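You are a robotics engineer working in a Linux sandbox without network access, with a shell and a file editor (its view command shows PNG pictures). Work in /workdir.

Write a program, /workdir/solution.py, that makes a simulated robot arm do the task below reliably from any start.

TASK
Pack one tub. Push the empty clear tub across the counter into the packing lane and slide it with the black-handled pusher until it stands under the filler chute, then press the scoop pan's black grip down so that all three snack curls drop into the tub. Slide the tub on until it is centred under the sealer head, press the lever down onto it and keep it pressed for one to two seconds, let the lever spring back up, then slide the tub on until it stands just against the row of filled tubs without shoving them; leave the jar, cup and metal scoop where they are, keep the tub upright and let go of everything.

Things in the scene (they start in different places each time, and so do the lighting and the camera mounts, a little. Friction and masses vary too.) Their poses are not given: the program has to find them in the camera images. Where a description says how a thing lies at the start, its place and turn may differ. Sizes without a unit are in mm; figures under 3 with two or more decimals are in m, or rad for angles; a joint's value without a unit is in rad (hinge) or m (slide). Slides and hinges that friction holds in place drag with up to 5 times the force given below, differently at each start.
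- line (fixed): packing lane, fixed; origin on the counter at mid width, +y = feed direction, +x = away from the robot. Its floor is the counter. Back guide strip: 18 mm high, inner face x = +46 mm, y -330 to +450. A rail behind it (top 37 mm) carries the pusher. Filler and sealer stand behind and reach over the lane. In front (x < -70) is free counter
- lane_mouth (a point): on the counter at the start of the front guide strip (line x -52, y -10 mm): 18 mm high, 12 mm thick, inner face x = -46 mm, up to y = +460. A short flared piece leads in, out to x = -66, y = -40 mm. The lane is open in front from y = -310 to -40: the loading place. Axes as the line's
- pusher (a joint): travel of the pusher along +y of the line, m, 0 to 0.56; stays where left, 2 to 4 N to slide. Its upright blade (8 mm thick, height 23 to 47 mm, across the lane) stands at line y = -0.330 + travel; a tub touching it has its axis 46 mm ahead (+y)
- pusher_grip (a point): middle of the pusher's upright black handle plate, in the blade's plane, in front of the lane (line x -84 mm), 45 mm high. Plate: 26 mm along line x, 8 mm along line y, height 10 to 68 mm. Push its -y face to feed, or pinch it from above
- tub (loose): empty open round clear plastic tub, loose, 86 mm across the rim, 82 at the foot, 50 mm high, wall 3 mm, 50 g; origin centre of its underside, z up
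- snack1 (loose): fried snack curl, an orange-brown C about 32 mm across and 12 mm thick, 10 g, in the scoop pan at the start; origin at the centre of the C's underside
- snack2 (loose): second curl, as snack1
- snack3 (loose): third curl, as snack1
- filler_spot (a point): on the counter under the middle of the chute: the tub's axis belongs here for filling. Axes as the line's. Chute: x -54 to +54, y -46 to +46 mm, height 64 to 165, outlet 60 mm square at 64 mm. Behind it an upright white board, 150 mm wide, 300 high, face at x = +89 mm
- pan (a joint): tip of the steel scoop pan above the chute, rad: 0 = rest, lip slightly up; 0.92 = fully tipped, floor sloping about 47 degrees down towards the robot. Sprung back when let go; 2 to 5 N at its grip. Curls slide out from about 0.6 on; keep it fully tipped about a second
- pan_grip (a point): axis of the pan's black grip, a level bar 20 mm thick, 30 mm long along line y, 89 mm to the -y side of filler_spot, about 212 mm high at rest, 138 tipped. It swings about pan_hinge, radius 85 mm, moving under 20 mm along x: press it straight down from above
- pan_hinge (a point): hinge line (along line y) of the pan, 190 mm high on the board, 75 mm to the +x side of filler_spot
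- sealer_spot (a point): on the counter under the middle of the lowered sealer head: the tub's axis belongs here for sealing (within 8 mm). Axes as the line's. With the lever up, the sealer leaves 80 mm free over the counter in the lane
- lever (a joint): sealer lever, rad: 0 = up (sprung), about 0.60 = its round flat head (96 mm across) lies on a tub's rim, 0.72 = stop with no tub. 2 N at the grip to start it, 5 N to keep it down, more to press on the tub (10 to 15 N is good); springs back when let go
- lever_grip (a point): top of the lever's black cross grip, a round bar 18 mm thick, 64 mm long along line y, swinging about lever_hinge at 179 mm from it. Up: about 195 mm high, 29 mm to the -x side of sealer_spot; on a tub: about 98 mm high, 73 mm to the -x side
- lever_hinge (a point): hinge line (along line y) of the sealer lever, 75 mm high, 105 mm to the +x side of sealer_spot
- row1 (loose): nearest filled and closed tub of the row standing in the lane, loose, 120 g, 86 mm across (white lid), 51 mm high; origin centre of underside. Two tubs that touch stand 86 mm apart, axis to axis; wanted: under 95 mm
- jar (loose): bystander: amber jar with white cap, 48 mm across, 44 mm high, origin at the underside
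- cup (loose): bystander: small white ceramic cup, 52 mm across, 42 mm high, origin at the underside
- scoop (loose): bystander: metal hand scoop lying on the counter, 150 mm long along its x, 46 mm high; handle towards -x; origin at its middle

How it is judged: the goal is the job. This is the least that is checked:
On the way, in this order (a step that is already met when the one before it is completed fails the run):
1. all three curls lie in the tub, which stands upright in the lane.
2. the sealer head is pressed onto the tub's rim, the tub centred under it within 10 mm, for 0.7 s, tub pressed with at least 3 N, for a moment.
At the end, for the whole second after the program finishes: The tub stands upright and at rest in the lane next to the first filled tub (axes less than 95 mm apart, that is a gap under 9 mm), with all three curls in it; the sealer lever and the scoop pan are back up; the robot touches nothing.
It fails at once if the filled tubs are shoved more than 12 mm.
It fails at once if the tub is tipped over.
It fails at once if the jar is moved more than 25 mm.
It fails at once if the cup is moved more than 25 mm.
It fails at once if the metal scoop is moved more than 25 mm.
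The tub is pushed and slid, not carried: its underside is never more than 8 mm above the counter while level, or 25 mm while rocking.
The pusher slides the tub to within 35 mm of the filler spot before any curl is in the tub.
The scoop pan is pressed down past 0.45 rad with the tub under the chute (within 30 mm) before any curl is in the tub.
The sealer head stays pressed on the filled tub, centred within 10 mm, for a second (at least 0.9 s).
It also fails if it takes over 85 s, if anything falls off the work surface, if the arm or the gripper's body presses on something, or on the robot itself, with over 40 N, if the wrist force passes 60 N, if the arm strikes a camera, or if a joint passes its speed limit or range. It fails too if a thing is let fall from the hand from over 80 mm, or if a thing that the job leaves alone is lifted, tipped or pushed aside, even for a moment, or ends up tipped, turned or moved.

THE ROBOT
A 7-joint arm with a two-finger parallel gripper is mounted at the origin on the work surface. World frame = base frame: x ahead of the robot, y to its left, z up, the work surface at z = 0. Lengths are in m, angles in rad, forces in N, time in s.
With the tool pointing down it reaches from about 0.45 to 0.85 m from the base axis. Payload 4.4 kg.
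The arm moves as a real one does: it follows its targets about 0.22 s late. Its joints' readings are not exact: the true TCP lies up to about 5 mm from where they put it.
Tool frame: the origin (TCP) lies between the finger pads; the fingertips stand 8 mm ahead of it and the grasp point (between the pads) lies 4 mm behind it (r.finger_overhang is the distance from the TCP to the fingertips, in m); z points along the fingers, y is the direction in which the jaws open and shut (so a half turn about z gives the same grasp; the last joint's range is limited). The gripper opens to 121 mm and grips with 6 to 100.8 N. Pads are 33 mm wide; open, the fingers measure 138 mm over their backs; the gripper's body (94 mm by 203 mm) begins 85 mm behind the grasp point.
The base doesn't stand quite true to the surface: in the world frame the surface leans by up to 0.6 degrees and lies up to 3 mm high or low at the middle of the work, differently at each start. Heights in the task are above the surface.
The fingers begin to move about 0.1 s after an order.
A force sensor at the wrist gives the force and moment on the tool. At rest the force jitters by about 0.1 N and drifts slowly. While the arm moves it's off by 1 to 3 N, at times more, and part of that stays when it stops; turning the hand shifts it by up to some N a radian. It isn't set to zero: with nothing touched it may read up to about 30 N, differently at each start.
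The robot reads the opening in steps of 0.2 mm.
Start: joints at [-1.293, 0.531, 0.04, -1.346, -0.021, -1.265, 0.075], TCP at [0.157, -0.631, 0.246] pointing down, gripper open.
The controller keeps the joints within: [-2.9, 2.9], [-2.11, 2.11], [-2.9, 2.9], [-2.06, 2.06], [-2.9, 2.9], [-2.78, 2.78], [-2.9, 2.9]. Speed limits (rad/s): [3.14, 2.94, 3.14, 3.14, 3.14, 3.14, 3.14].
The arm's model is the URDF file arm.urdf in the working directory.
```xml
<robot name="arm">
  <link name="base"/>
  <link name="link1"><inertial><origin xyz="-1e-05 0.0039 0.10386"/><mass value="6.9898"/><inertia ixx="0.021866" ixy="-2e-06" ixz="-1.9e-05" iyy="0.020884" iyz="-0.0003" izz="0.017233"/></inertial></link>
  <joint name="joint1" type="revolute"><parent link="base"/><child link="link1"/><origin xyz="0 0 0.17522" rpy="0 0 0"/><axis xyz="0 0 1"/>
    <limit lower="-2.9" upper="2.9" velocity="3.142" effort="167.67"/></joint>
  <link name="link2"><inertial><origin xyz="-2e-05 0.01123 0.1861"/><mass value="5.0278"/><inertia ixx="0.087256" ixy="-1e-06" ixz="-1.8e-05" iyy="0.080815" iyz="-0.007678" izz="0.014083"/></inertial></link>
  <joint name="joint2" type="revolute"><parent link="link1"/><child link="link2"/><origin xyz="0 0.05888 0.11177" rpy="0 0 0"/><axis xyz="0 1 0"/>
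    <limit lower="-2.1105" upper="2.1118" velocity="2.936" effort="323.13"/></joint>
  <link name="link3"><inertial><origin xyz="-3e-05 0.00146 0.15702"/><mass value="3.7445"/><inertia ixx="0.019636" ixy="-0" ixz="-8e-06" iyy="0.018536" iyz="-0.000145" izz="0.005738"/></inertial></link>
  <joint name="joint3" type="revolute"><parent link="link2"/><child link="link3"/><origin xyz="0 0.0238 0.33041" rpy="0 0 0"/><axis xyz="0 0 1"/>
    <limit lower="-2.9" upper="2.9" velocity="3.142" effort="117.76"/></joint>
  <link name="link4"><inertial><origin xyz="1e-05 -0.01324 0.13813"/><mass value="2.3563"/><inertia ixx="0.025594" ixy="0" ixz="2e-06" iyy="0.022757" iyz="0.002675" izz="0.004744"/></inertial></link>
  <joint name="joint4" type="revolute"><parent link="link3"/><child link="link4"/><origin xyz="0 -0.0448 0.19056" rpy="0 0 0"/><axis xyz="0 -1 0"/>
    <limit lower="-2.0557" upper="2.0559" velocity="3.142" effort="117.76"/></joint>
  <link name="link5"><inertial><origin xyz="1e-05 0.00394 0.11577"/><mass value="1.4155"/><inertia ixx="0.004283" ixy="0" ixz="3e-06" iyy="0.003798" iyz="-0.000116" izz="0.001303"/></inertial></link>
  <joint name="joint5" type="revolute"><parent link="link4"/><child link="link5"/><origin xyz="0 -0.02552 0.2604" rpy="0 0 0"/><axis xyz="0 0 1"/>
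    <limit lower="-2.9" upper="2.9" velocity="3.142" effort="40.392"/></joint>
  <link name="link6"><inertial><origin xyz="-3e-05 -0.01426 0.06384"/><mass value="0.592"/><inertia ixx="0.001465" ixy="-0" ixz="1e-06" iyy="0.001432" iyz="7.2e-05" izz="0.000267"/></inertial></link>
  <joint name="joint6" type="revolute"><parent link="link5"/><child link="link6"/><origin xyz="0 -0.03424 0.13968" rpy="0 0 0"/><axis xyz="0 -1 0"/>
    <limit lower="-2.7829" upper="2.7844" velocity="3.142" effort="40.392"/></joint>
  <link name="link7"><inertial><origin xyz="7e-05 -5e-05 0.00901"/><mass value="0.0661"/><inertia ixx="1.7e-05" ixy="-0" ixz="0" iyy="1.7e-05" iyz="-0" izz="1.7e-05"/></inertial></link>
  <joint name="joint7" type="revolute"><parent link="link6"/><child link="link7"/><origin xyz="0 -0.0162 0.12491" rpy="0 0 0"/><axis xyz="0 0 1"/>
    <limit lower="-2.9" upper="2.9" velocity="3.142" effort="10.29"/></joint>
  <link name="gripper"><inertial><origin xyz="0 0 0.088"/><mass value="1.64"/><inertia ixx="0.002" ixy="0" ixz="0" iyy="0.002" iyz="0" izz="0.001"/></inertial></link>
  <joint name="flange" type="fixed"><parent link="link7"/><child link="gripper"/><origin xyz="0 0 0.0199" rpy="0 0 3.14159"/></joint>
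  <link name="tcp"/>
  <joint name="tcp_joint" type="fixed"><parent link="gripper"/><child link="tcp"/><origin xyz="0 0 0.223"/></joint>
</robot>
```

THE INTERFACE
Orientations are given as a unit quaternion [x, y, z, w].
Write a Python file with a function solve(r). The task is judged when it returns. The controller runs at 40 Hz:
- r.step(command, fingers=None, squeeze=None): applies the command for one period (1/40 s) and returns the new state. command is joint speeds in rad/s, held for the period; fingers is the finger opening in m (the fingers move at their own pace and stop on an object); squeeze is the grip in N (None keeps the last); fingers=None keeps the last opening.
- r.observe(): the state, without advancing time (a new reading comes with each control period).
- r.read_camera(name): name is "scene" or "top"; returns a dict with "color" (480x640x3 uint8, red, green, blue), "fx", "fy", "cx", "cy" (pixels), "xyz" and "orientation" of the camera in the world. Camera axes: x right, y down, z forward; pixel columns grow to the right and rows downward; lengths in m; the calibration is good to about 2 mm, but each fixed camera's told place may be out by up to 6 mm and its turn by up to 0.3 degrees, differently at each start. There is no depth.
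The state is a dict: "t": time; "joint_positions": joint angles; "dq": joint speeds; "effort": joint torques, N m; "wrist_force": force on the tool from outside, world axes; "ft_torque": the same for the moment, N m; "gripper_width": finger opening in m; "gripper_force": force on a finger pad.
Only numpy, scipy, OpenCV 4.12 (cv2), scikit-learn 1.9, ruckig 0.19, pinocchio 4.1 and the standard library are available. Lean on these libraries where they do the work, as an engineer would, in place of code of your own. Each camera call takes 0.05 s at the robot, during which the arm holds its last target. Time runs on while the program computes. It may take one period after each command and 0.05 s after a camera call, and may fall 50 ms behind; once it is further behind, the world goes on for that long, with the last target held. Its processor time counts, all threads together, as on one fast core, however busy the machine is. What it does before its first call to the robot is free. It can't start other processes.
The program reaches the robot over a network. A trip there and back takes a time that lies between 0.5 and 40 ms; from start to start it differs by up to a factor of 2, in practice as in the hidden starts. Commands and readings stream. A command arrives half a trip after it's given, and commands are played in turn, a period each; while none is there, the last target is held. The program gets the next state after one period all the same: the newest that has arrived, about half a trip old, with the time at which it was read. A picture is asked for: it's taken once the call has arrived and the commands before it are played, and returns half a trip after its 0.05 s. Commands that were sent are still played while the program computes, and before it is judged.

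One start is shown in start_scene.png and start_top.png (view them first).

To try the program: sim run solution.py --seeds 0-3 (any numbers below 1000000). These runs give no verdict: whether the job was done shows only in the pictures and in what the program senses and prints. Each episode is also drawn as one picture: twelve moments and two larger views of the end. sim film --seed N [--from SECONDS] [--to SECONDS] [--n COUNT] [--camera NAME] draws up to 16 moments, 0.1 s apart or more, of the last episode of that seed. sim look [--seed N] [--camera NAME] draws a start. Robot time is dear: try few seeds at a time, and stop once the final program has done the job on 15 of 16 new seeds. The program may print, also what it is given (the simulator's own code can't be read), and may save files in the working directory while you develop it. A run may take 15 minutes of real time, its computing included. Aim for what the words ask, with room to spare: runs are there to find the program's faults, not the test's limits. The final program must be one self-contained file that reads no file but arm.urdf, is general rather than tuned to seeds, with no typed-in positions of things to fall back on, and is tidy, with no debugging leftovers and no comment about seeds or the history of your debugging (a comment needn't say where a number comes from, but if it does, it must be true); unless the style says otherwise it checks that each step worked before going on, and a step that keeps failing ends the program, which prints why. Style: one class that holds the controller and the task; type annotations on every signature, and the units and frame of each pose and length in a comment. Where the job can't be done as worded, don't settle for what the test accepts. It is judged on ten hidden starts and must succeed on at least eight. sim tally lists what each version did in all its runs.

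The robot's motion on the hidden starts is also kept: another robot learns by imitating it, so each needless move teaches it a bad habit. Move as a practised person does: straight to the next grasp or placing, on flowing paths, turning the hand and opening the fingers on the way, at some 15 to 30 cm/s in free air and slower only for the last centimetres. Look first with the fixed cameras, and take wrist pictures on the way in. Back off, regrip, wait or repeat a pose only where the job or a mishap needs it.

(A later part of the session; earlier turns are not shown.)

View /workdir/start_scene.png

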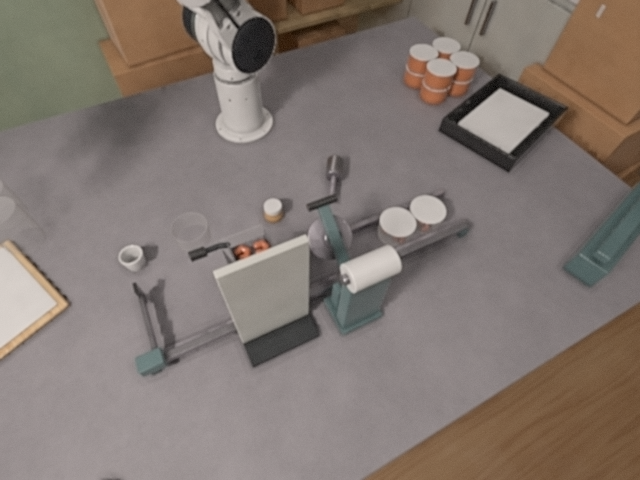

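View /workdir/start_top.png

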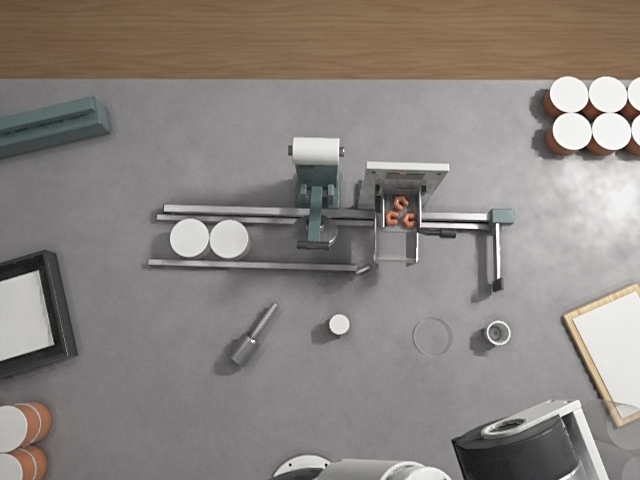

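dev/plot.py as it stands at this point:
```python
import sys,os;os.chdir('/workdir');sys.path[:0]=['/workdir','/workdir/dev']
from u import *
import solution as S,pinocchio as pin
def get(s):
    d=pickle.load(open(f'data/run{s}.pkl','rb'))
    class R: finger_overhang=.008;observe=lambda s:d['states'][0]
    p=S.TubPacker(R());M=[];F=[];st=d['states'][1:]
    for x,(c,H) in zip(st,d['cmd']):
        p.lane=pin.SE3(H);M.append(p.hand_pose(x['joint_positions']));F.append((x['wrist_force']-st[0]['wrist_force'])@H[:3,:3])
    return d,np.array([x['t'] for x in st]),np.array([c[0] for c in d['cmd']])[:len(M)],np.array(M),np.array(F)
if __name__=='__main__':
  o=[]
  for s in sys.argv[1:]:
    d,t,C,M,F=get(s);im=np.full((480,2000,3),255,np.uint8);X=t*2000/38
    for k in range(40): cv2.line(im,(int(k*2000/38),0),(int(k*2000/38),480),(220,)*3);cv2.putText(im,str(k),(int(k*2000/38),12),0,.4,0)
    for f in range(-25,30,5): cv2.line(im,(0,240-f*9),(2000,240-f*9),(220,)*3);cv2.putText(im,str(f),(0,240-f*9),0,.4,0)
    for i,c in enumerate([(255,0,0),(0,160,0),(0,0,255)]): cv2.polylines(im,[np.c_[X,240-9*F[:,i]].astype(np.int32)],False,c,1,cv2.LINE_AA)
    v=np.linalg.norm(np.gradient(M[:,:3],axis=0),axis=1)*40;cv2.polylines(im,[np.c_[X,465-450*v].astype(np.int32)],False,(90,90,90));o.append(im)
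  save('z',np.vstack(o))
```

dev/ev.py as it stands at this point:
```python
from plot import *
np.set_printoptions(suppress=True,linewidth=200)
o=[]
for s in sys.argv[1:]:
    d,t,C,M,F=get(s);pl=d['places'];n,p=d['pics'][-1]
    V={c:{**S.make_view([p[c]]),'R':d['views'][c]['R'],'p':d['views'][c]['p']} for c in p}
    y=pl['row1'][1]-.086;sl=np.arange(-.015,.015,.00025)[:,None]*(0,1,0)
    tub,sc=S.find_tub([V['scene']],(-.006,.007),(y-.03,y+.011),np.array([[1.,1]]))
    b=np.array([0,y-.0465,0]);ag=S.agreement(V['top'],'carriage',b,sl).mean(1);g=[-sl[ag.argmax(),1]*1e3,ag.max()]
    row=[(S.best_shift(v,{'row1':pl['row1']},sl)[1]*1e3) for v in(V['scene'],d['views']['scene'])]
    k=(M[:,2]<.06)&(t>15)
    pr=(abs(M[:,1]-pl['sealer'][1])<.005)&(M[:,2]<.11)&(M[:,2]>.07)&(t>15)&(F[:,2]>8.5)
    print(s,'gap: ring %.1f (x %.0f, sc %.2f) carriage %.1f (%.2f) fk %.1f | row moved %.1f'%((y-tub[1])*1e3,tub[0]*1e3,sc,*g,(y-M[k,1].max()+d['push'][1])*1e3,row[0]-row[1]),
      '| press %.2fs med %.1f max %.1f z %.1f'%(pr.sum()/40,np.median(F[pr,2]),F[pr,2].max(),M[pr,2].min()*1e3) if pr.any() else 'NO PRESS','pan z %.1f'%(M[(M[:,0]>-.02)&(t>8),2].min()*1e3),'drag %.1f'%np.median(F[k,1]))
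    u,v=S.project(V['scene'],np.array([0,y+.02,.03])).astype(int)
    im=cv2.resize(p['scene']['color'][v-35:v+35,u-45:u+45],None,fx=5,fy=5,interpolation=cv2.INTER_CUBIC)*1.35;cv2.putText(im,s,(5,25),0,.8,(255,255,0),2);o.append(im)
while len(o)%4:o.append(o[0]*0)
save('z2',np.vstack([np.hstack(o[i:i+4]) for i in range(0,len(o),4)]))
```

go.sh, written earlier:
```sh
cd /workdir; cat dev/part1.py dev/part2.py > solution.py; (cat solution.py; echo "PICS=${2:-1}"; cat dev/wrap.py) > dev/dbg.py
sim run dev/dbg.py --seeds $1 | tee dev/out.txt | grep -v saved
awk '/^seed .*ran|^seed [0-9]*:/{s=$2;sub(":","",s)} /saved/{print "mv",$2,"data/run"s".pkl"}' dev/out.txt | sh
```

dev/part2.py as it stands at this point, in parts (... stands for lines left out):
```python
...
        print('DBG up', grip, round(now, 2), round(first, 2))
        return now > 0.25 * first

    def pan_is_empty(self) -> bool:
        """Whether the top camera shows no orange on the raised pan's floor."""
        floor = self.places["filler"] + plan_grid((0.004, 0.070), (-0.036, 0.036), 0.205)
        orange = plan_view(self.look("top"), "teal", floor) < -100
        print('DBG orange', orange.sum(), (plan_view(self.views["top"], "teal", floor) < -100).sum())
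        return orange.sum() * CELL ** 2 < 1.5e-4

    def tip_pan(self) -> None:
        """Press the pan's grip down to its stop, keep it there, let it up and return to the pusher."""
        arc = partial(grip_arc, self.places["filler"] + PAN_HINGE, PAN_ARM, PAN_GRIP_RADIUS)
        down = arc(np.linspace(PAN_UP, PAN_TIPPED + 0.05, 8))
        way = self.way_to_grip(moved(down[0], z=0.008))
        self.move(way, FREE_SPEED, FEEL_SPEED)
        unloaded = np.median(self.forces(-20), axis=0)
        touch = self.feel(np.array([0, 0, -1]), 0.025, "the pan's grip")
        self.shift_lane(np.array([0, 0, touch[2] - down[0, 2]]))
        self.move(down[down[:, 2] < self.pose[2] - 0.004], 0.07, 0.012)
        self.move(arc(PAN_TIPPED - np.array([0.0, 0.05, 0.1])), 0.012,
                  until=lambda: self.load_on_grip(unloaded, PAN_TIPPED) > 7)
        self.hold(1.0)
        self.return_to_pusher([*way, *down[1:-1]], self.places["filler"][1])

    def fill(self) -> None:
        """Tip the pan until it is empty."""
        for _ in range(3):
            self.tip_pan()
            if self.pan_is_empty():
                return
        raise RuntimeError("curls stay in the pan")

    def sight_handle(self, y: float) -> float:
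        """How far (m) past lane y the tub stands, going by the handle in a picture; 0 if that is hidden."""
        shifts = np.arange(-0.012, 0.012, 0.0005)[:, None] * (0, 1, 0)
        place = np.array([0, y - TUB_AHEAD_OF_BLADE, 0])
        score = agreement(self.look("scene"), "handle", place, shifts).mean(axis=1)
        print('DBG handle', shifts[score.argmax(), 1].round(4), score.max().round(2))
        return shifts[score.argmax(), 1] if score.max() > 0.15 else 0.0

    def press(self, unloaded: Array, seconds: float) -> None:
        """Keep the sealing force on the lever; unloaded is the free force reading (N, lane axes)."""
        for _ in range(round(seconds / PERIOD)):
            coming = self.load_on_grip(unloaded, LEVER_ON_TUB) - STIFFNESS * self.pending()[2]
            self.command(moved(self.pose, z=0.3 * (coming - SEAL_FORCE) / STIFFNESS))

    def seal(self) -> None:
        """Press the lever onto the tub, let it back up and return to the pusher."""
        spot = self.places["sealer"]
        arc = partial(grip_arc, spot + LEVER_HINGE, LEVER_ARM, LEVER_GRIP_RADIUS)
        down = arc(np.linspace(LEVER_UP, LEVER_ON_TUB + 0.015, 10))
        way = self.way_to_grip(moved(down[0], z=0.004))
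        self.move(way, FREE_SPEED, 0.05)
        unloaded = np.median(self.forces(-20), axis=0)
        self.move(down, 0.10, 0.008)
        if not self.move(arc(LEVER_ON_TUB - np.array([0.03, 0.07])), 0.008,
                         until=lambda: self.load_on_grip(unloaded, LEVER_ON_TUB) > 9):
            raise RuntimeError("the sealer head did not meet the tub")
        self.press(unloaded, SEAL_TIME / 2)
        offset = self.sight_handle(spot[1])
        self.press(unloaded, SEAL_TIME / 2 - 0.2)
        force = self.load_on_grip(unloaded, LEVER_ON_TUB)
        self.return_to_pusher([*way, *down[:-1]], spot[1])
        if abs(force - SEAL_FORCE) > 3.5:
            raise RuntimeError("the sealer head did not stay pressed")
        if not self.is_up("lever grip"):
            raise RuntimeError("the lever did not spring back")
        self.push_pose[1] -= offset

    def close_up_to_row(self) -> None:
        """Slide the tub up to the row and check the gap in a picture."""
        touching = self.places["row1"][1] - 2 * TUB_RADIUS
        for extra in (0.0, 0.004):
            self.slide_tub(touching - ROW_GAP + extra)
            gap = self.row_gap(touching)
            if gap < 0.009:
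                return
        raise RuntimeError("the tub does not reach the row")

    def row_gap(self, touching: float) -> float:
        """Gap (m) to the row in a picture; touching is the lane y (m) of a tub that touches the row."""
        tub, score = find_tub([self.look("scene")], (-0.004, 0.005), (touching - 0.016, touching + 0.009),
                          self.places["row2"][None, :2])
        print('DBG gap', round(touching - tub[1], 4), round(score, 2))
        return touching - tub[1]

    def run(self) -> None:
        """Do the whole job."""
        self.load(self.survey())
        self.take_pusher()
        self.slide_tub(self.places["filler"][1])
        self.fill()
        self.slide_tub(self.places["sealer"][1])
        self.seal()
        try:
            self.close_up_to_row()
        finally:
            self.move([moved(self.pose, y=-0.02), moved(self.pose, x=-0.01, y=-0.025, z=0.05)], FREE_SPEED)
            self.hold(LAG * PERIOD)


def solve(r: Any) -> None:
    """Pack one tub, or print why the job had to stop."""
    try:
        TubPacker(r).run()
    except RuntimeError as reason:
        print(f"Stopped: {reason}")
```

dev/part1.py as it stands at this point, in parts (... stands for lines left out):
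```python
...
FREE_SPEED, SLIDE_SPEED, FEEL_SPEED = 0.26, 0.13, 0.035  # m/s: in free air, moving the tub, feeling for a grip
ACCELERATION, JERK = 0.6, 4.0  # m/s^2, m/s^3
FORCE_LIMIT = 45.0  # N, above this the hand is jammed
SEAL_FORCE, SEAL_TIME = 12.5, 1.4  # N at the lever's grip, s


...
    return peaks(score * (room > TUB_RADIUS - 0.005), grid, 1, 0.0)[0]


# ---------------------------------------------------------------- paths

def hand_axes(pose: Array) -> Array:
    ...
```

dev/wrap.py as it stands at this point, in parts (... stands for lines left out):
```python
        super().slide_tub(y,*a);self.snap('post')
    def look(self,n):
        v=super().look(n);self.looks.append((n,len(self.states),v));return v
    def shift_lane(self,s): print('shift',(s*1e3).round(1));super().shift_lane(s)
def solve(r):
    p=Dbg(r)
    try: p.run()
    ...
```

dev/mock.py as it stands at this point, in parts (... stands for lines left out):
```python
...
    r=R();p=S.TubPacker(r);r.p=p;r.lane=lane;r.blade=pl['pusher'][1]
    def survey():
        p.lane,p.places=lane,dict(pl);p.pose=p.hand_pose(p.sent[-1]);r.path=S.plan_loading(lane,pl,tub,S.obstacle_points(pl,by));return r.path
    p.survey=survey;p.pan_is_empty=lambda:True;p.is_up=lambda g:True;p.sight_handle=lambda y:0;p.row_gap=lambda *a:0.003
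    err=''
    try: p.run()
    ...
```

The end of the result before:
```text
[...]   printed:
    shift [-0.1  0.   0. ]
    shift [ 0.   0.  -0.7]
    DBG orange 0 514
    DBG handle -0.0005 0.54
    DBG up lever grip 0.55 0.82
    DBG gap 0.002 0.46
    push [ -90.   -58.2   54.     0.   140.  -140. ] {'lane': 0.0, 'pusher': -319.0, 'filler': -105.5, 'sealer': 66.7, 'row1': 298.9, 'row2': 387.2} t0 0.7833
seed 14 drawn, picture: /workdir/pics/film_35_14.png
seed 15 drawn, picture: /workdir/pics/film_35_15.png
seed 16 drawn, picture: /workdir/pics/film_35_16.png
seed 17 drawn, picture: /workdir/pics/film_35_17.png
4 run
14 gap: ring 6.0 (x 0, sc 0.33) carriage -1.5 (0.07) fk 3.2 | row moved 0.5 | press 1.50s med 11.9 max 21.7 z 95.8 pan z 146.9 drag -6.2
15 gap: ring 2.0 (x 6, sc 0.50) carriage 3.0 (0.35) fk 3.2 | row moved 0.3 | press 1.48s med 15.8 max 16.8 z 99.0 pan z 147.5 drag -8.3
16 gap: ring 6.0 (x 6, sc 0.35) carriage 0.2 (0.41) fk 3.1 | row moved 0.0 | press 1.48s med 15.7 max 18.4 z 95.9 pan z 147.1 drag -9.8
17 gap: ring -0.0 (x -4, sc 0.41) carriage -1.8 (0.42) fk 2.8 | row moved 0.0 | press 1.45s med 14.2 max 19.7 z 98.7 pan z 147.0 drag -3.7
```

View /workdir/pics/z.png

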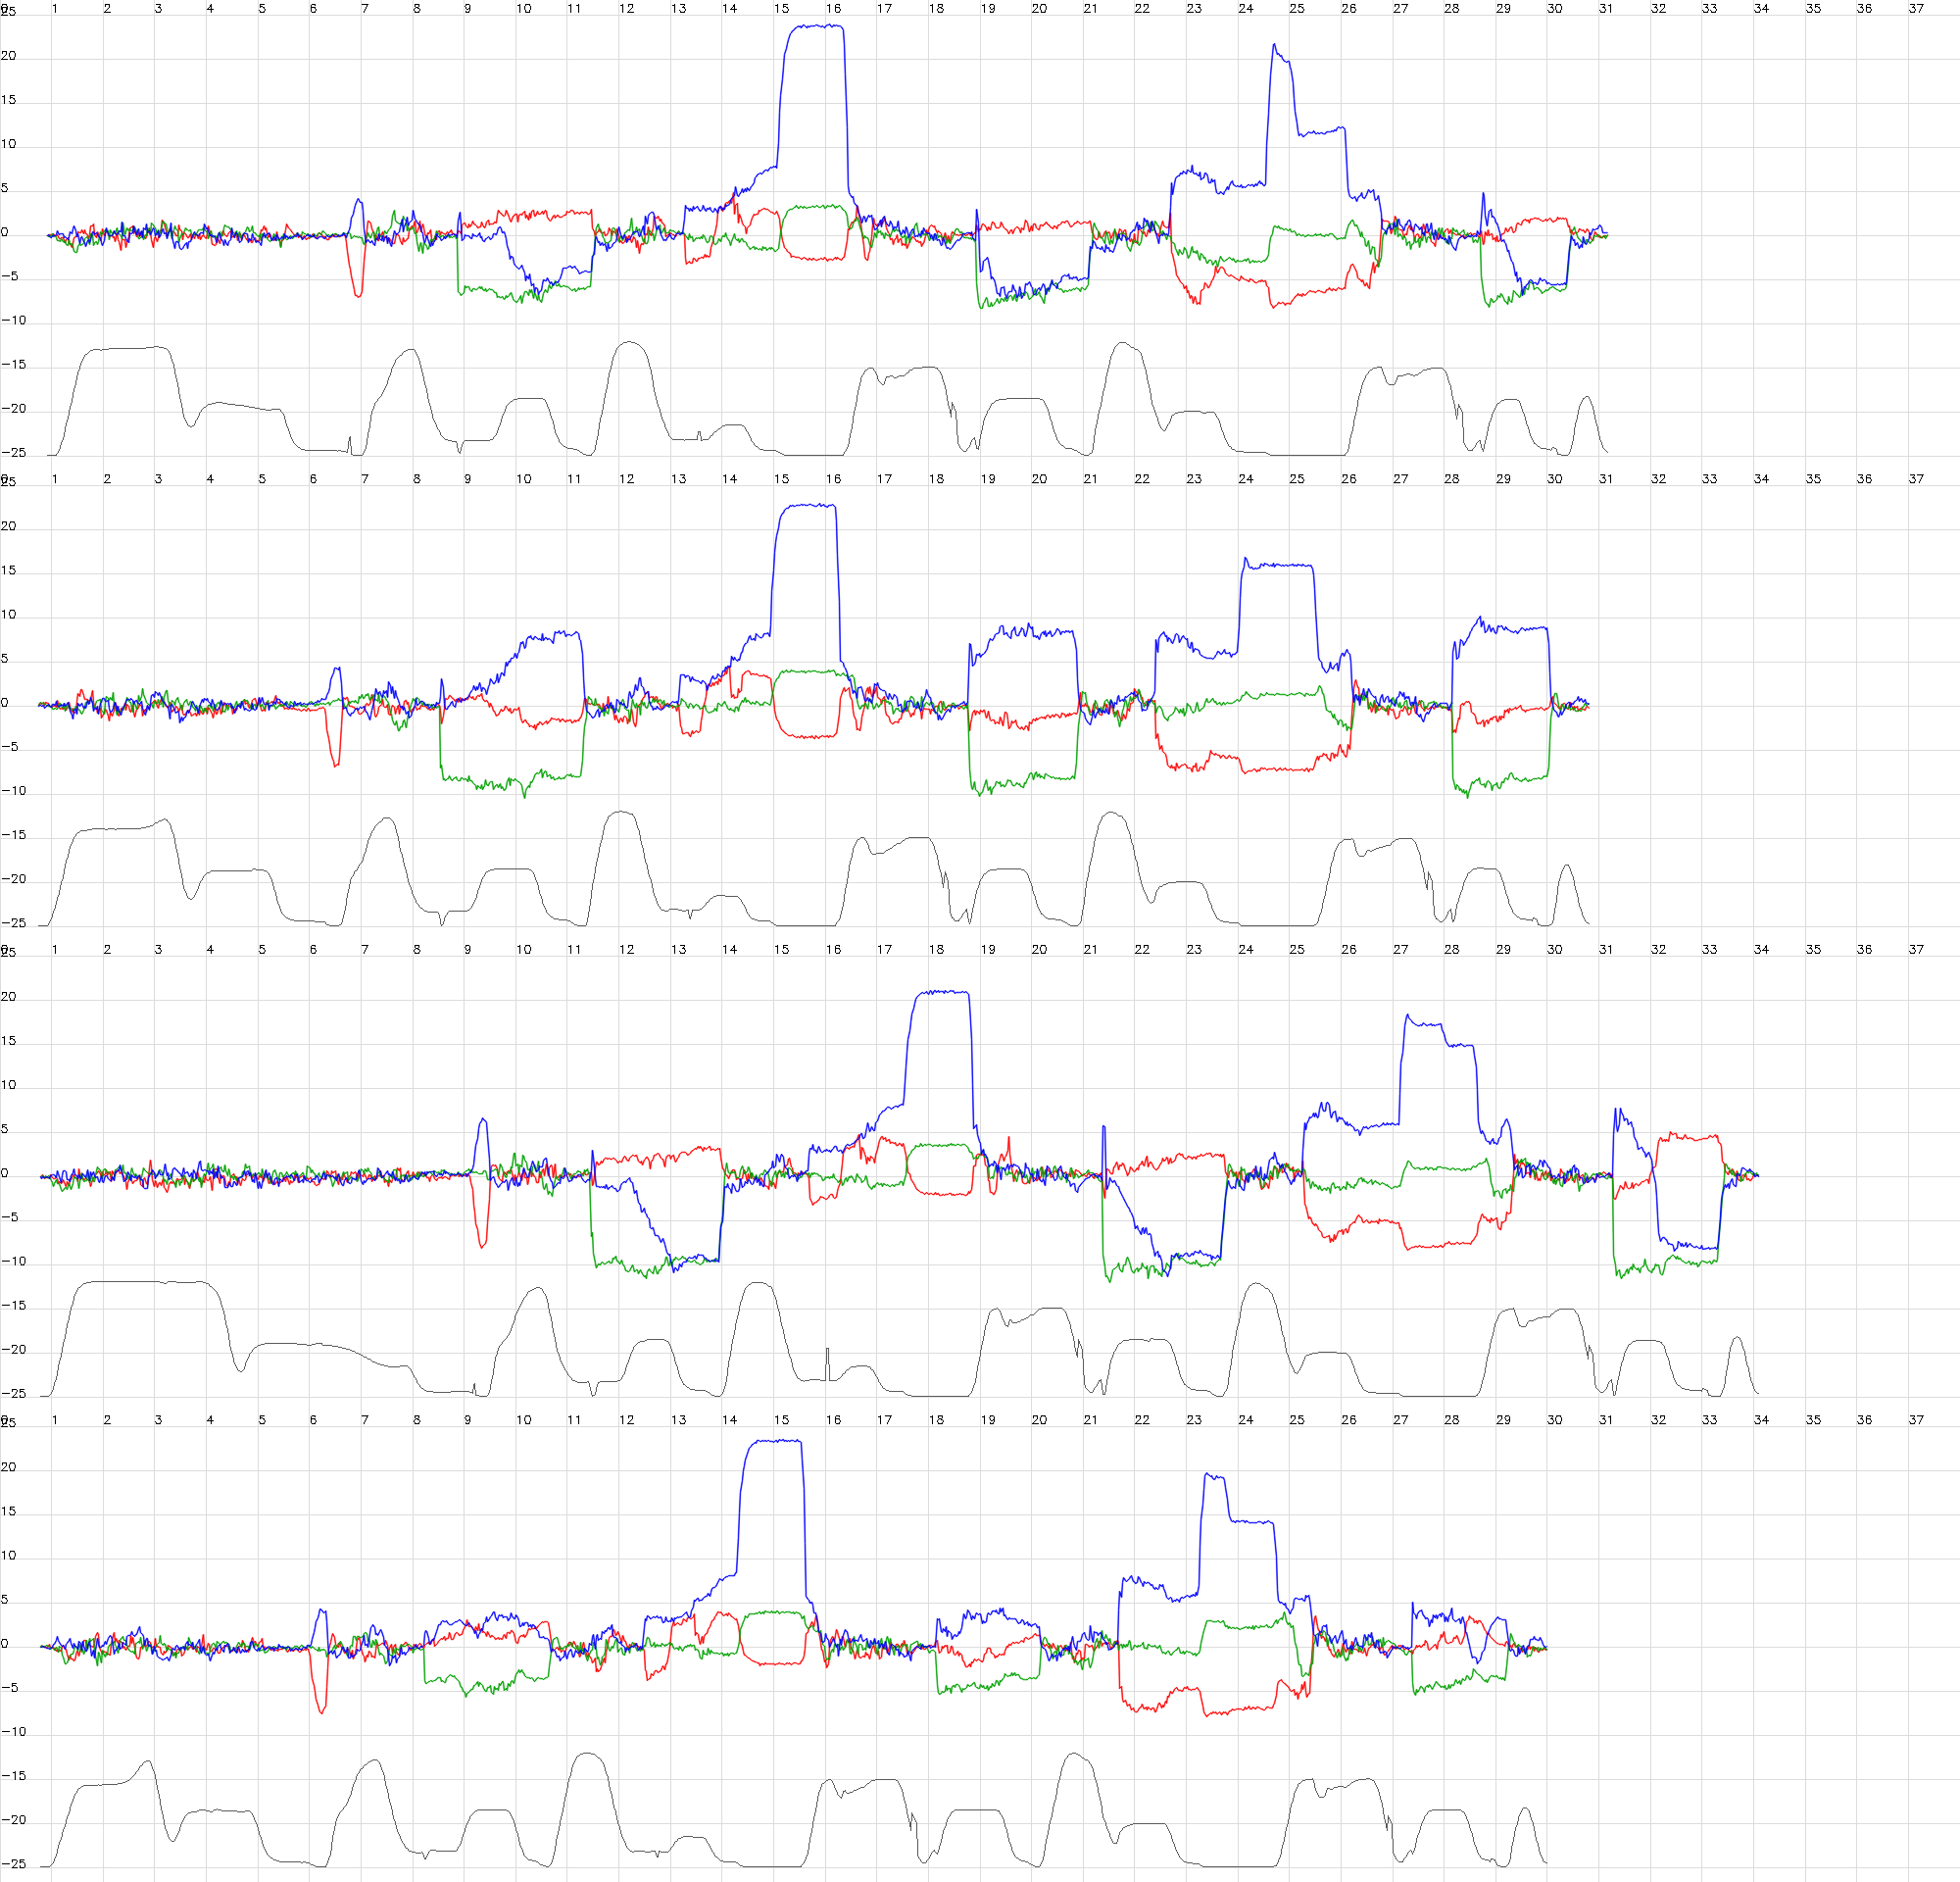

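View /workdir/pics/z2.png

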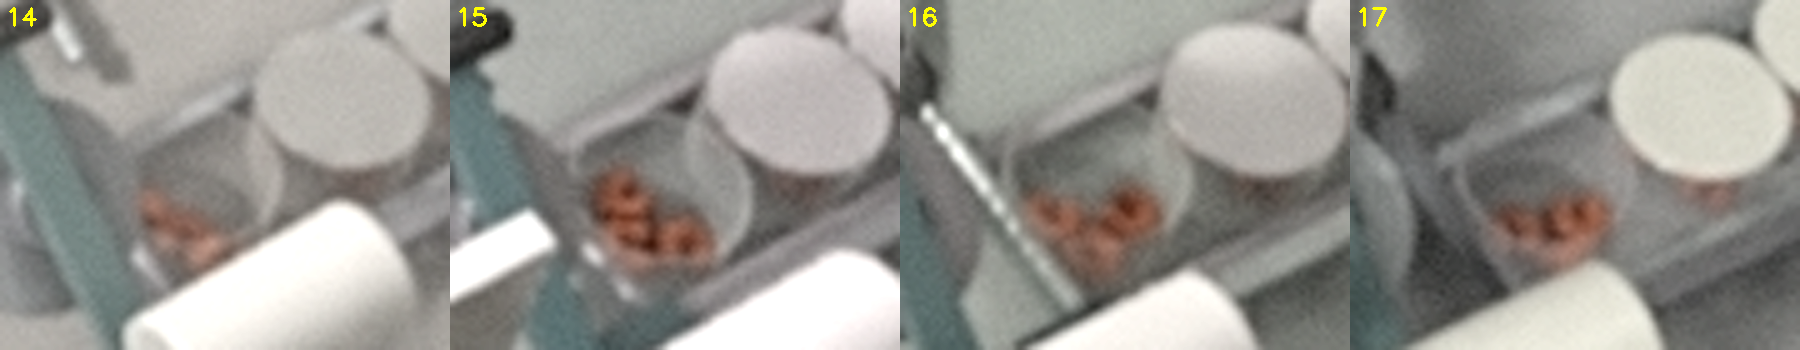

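```bash
cd /workdir; python3 - <<'E'
def rep(a,b):
    global s
    assert a in s,a
    s=s.replace(a,b)
s=open('dev/part2.py').read()
a=s.index('    def is_up');b=s.index('    def run')
s=s[:a]+'''    def pan_is_empty(self) -> bool:
        """Whether the top camera shows no curl on the raised pan's floor."""
        floor = self.places["filler"] + plan_grid((0.004, 0.070), (-0.036, 0.036), 0.205)
        return not shows_curls(self.look("top"), floor)

    def tip_pan(self) -> None:
        """Press the pan's grip fully down, keep it there, let it up and return to the pusher."""
        arc = partial(grip_arc, self.places["filler"] + PAN_HINGE, PAN_ARM, PAN_GRIP_RADIUS)
        down = arc(np.linspace(PAN_UP, PAN_TIPPED + 0.03, 8))
        last = arc(PAN_TIPPED - np.array([0.005, 0.05, 0.1]))
        way = self.way_to_grip(moved(down[0], z=0.008))
        self.move(way, FREE_SPEED, FEEL_SPEED)
        unloaded = np.median(self.forces(-20), axis=0)
        touch = self.feel(np.array([0, 0, -1]), 0.028, "the pan's grip")
        self.shift_lane(np.array([0, 0, touch[2] - down[0, 2]]))
        self.move(down[down[:, 2] < self.pose[2] - 0.004], 0.07, 0.012)
        self.move(last, 0.012, until=lambda: (self.measured()[2] + self.pending()[2] <= last[0, 2]
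                                              or self.load_on_grip(unloaded, PAN_TIPPED) > 7))
        self.hold(1.1)
        self.return_to_pusher([*way, *down[1:-1]], self.places["filler"][1])

    def fill(self) -> None:
        """Tip the pan until it is empty."""
        for _ in range(TRIES):
            self.tip_pan()
            if self.pan_is_empty():
                return
        raise RuntimeError("curls stay in the pan")

    def sight_handle(self, y: float) -> float:
        """How far (m) past lane y (m) the tub stands, going by the pusher's handle; 0 if that is hidden."""
        shifts = np.arange(-0.006, 0.0061, 0.0005)[:, None] * (0, 1, 0)
        place = np.array([0, y - TUB_AHEAD_OF_BLADE, 0])
        score = agreement(self.look("scene"), "handle", place, shifts).mean(axis=1)
        clear = score.max() > max(0.2, score[0], score[-1])
        return shifts[score.argmax(), 1] if clear else 0.0

    def keep_pressed(self, unloaded: Array, seconds: float) -> None:
        """Keep the sealing force on the lever; unloaded is the free force reading (N, lane axes)."""
        for _ in range(round(seconds / PERIOD)):
            coming = self.load_on_grip(unloaded, LEVER_ON_TUB) - STIFFNESS * self.pending()[2]
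            self.command(moved(self.pose, z=0.3 * (coming - SEAL_FORCE) / STIFFNESS))

    def press_lever(self) -> bool:
        """Press the lever onto the tub, let it up and return to the pusher; True if the tub took the force."""
        spot = self.places["sealer"]
        arc = partial(grip_arc, spot + LEVER_HINGE, LEVER_ARM, LEVER_GRIP_RADIUS)
        down = arc(np.linspace(LEVER_UP, LEVER_ON_TUB + 0.005, 10))
        way = self.way_to_grip(moved(down[0], z=0.004))
        self.move(way, FREE_SPEED, 0.05)
        unloaded = np.median(self.forces(-20), axis=0)
        self.move(down, 0.10, 0.005)
        # The search ends well short of the lever's own stop, so only a tub can resist it.
        pressed = self.move(arc(LEVER_ON_TUB - np.array([0.03, 0.07])), 0.005,
                            until=lambda: self.load_on_grip(unloaded, LEVER_ON_TUB) > LEVER_RESISTS)
        overshoot = 0.0
        if pressed:
            self.keep_pressed(unloaded, SEAL_TIME / 2)
            overshoot = self.sight_handle(spot[1])
            self.keep_pressed(unloaded, SEAL_TIME / 2)
            pressed = self.load_on_grip(unloaded, LEVER_ON_TUB) > LEVER_RESISTS
        self.return_to_pusher([*way, *down[:-1]], spot[1])
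        # The arm's error changes along the lane; the picture is trusted somewhat more than the joints.
        self.push_pose[1] -= 0.7 * overshoot * pressed
        return pressed

    def check_sprung_back(self) -> None:
        """Make sure that the scene camera shows the pan's and the lever's grip in their raised places."""
        views = self.look("scene"), self.views["scene"]
        for grip in ("pan grip", "lever grip"):
            place = self.places[OUTLINES[grip][0]]
            now, first = (agreement(view, grip, place, np.zeros((1, 3))).mean() for view in views)
            if now < 0.15 * first:
                raise RuntimeError(f"the {grip} did not spring back")

    def seal(self) -> None:
        """Press the lever until the tub has taken the sealing force."""
        if not any(self.press_lever() for _ in range(TRIES)):
            raise RuntimeError("the sealer head does not press on the tub")
        self.check_sprung_back()

    def row_gap(self, touching: float) -> float:
        """Gap (m) from the filled tub to the row in a picture; touching is its lane y (m) at no gap."""
        view = self.look("scene")
        if not shows_curls(view, plan_grid((-0.04, 0.04), (touching - 0.05, touching + 0.04), 0.012)):
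            raise RuntimeError("no filled tub is in sight next to the row")
        tub, _ = find_tub([view], (-0.004, 0.005), (touching - 0.016, touching + 0.009),
                          self.places["row1"][None, :2])
        return touching - tub[1]

    def close_up_to_row(self) -> None:
        """Slide the tub up to the row, with one small nudge more if a picture shows it short."""
        touching = self.places["row1"][1] - 2 * TUB_RADIUS
        for nudge in (0.0, 0.004):
            self.slide_tub(touching - ROW_GAP + nudge)
            if self.row_gap(touching) < 0.009:
                return
        raise RuntimeError("the tub does not reach the row")

    def let_go(self) -> None:
        """Draw the hand back and up from the pusher's handle."""
        self.move([moved(self.pose, y=-0.02), moved(self.pose, x=-0.01, y=-0.025, z=0.05)], FREE_SPEED)
        self.hold(LAG * PERIOD)

'''+s[b:]
rep("""        finally:
            self.move([moved(self.pose, y=-0.02), moved(self.pose, x=-0.01, y=-0.025, z=0.05)], FREE_SPEED)
            self.hold(LAG * PERIOD)""","""        finally:
            self.let_go()""")
open('dev/part2.py','w').write(s)
s=open('dev/part1.py').read()
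rep("SEAL_FORCE, SEAL_TIME = 12.5, 1.4  # N at the lever's grip, s","SEAL_FORCE, SEAL_TIME = 12.0, 1.2  # N at the lever's grip; s, besides one picture and the release\nLEVER_RESISTS = 8.0  # N at the lever's grip, more than its spring alone gives\nTRIES = 3")
rep('''# ---------------------------------------------------------------- paths''','''def shows_curls(view: View, grid: Array) -> bool:
    """Whether a good part of a curl's area is orange on a grid of points (m, the view's frame)."""
    return np.count_nonzero(plan_view(view, "teal", grid) < -100) * CELL ** 2 > 1.5e-4


# ---------------------------------------------------------------- paths''')
open('dev/part1.py','w').write(s)
s=open('dev/wrap.py').read()
rep("def solve(r):","""    def sight_handle(self,y): v=super().sight_handle(y);print('handle',round(v*1e3,1));return v
    def row_gap(self,y): v=super().row_gap(y);print('gap',round(v*1e3,1));return v
_sc=shows_curls
def shows_curls(v,g): print('orange',np.count_nonzero(plan_view(v,"teal",g)<-100),end=' ');return _sc(v,g)
def solve(r):""")
rep("(s*1e3).round(1))","(s*1e3).round(1),end=' ')")
open('dev/wrap.py','w').write(s)
E
sed -i 's/p.is_up=lambda g:True/p.check_sprung_back=lambda:0/' dev/mock.py
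sh dev/go.sh 18-23 0 | grep -v drawn;export OMP_NUM_THREADS=1; python3 dev/plot.py 18 20 21 22; python3 dev/ev.py 18 19 20 21 22 23
```

View /workdir/pics/z.png

View /workdir/pics/z2.png

```text
seed 18: ran (35.37 s, 0.54 s of it while the program computed)
  peaks (forces smoothed over 0.04 s; joint_speed as a share of its limit): {'wrist_N': 15.13, 'joint_speed': 0.3}
  printed:
    shift [0.9 0.  0. ] shift [0. 0. 3.] orange 0 handle 0.0
    orange 365 gap -0.0
    push [ -90.   -59.3   54.     0.   140.  -160. ] {'lane': 0.0, 'pusher': -326.8, 'filler': -99.3, 'sealer': 72.9, 'row1': 278.2, 'row2': 366.7} t0 0.8833
seed 19: ran (34.56 s, 0.53 s of it while the program computed)
  peaks (forces smoothed over 0.04 s; joint_speed as a share of its limit): {'wrist_N': 15.49, 'joint_speed': 0.3}
  printed:
    shift [1.5 0.  0. ] shift [0.  0.  0.8] orange 0 handle 1.0
    orange 340 gap 2.0
    push [ -90.   -59.4   54.     0.   140.  -160. ] {'lane': 0.0, 'pusher': -312.8, 'filler': -94.2, 'sealer': 56.8, 'row1': 291.1, 'row2': 379.6} t0 0.8667
seed 20: ran (35.68 s, 0.46 s of it while the program computed)
  peaks (forces smoothed over 0.04 s; joint_speed as a share of its limit): {'wrist_N': 15.65, 'joint_speed': 0.31}
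  printed:
    shift [0.8 0.  0. ] shift [0.  0.  0.1] orange 0 handle 5.0
    orange 228 gap -0.0
    push [ -90.   -55.5   54.     0.   140.  -160. ] {'lane': 0.0, 'pusher': -323.0, 'filler': -109.0, 'sealer': 79.0, 'row1': 294.4, 'row2': 384.4} t0 0.8
seed 21: ran (35.29 s, 0.48 s of it while the program computed)
  peaks (forces smoothed over 0.04 s; joint_speed as a share of its limit): {'wrist_N': 16.36, 'joint_speed': 0.32}
  printed:
    shift [-2.5  0.   0. ] shift [ 0.   0.  -0.5] orange 0 handle 2.0
    orange 403 gap -0.0
    push [ -90.   -60.4   54.     0.   140.  -160. ] {'lane': 0.0, 'pusher': -329.7, 'filler': -84.1, 'sealer': 75.9, 'row1': 290.3, 'row2': 378.4} t0 0.825
seed 22: ran (31.78 s, 0.56 s of it while the program computed)
  peaks (forces smoothed over 0.04 s; joint_speed as a share of its limit): {'wrist_N': 19.33, 'joint_speed': 0.48}
  printed:
    shift [0.8 0.  0. ] shift [ 0.   0.  -5.7] orange 0 handle -1.5
    orange 415 gap 2.0
    push [ -90.   -59.3   54.     0.   140.  -160. ] {'lane': 0.0, 'pusher': -315.5, 'filler': -56.2, 'sealer': 60.2, 'row1': 286.9, 'row2': 374.8} t0 0.8917
seed 23: ran (35.38 s, 0.42 s of it while the program computed)
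  peaks (forces smoothed over 0.04 s; joint_speed as a share of its limit): {'wrist_N': 15.22, 'joint_speed': 0.31}
  printed:
    shift [2.5 0.  0. ] shift [0. 0. 2.] orange 0 handle 1.5
    orange 263 gap 2.0
    push [ -90.   -58.3   54.     0.   140.  -160. ] {'lane': 0.0, 'pusher': -319.8, 'filler': -87.5, 'sealer': 75.9, 'row1': 275.9, 'row2': 363.9} t0 0.7583
6 run
18 gap: ring -0.0 (x 6, sc 0.44) carriage -0.3 (0.39) fk 3.1 | row moved 0.0 | press 1.50s med 13.4 max 13.7 z 97.4 pan z 147.7 drag -10.5
19 gap: ring -0.0 (x -4, sc 0.38) carriage -0.0 (0.39) fk 2.6 | row moved 0.0 | press 1.50s med 13.6 max 13.9 z 98.1 pan z 147.7 drag -2.6
20 gap: ring -2.0 (x 6, sc 0.45) carriage 2.5 (0.39) fk 2.9 | row moved 0.0 | press 1.50s med 13.5 max 13.8 z 95.9 pan z 148.4 drag -7.4
21 gap: ring -2.0 (x 0, sc 0.37) carriage -1.0 (0.36) fk 3.0 | row moved 0.3 | press 1.50s med 13.5 max 14.0 z 96.6 pan z 147.9 drag -9.8
22 gap: ring -0.0 (x 4, sc 0.57) carriage 2.7 (0.14) fk 3.1 | row moved 0.3 | press 1.45s med 14.6 max 18.8 z 100.8 pan z 147.6 drag -8.2
23 gap: ring -0.0 (x -2, sc 0.39) carriage -9.5 (0.22) fk 3.0 | row moved 0.0 | press 1.48s med 13.5 max 13.8 z 96.1 pan z 147.8 drag -7.4
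```

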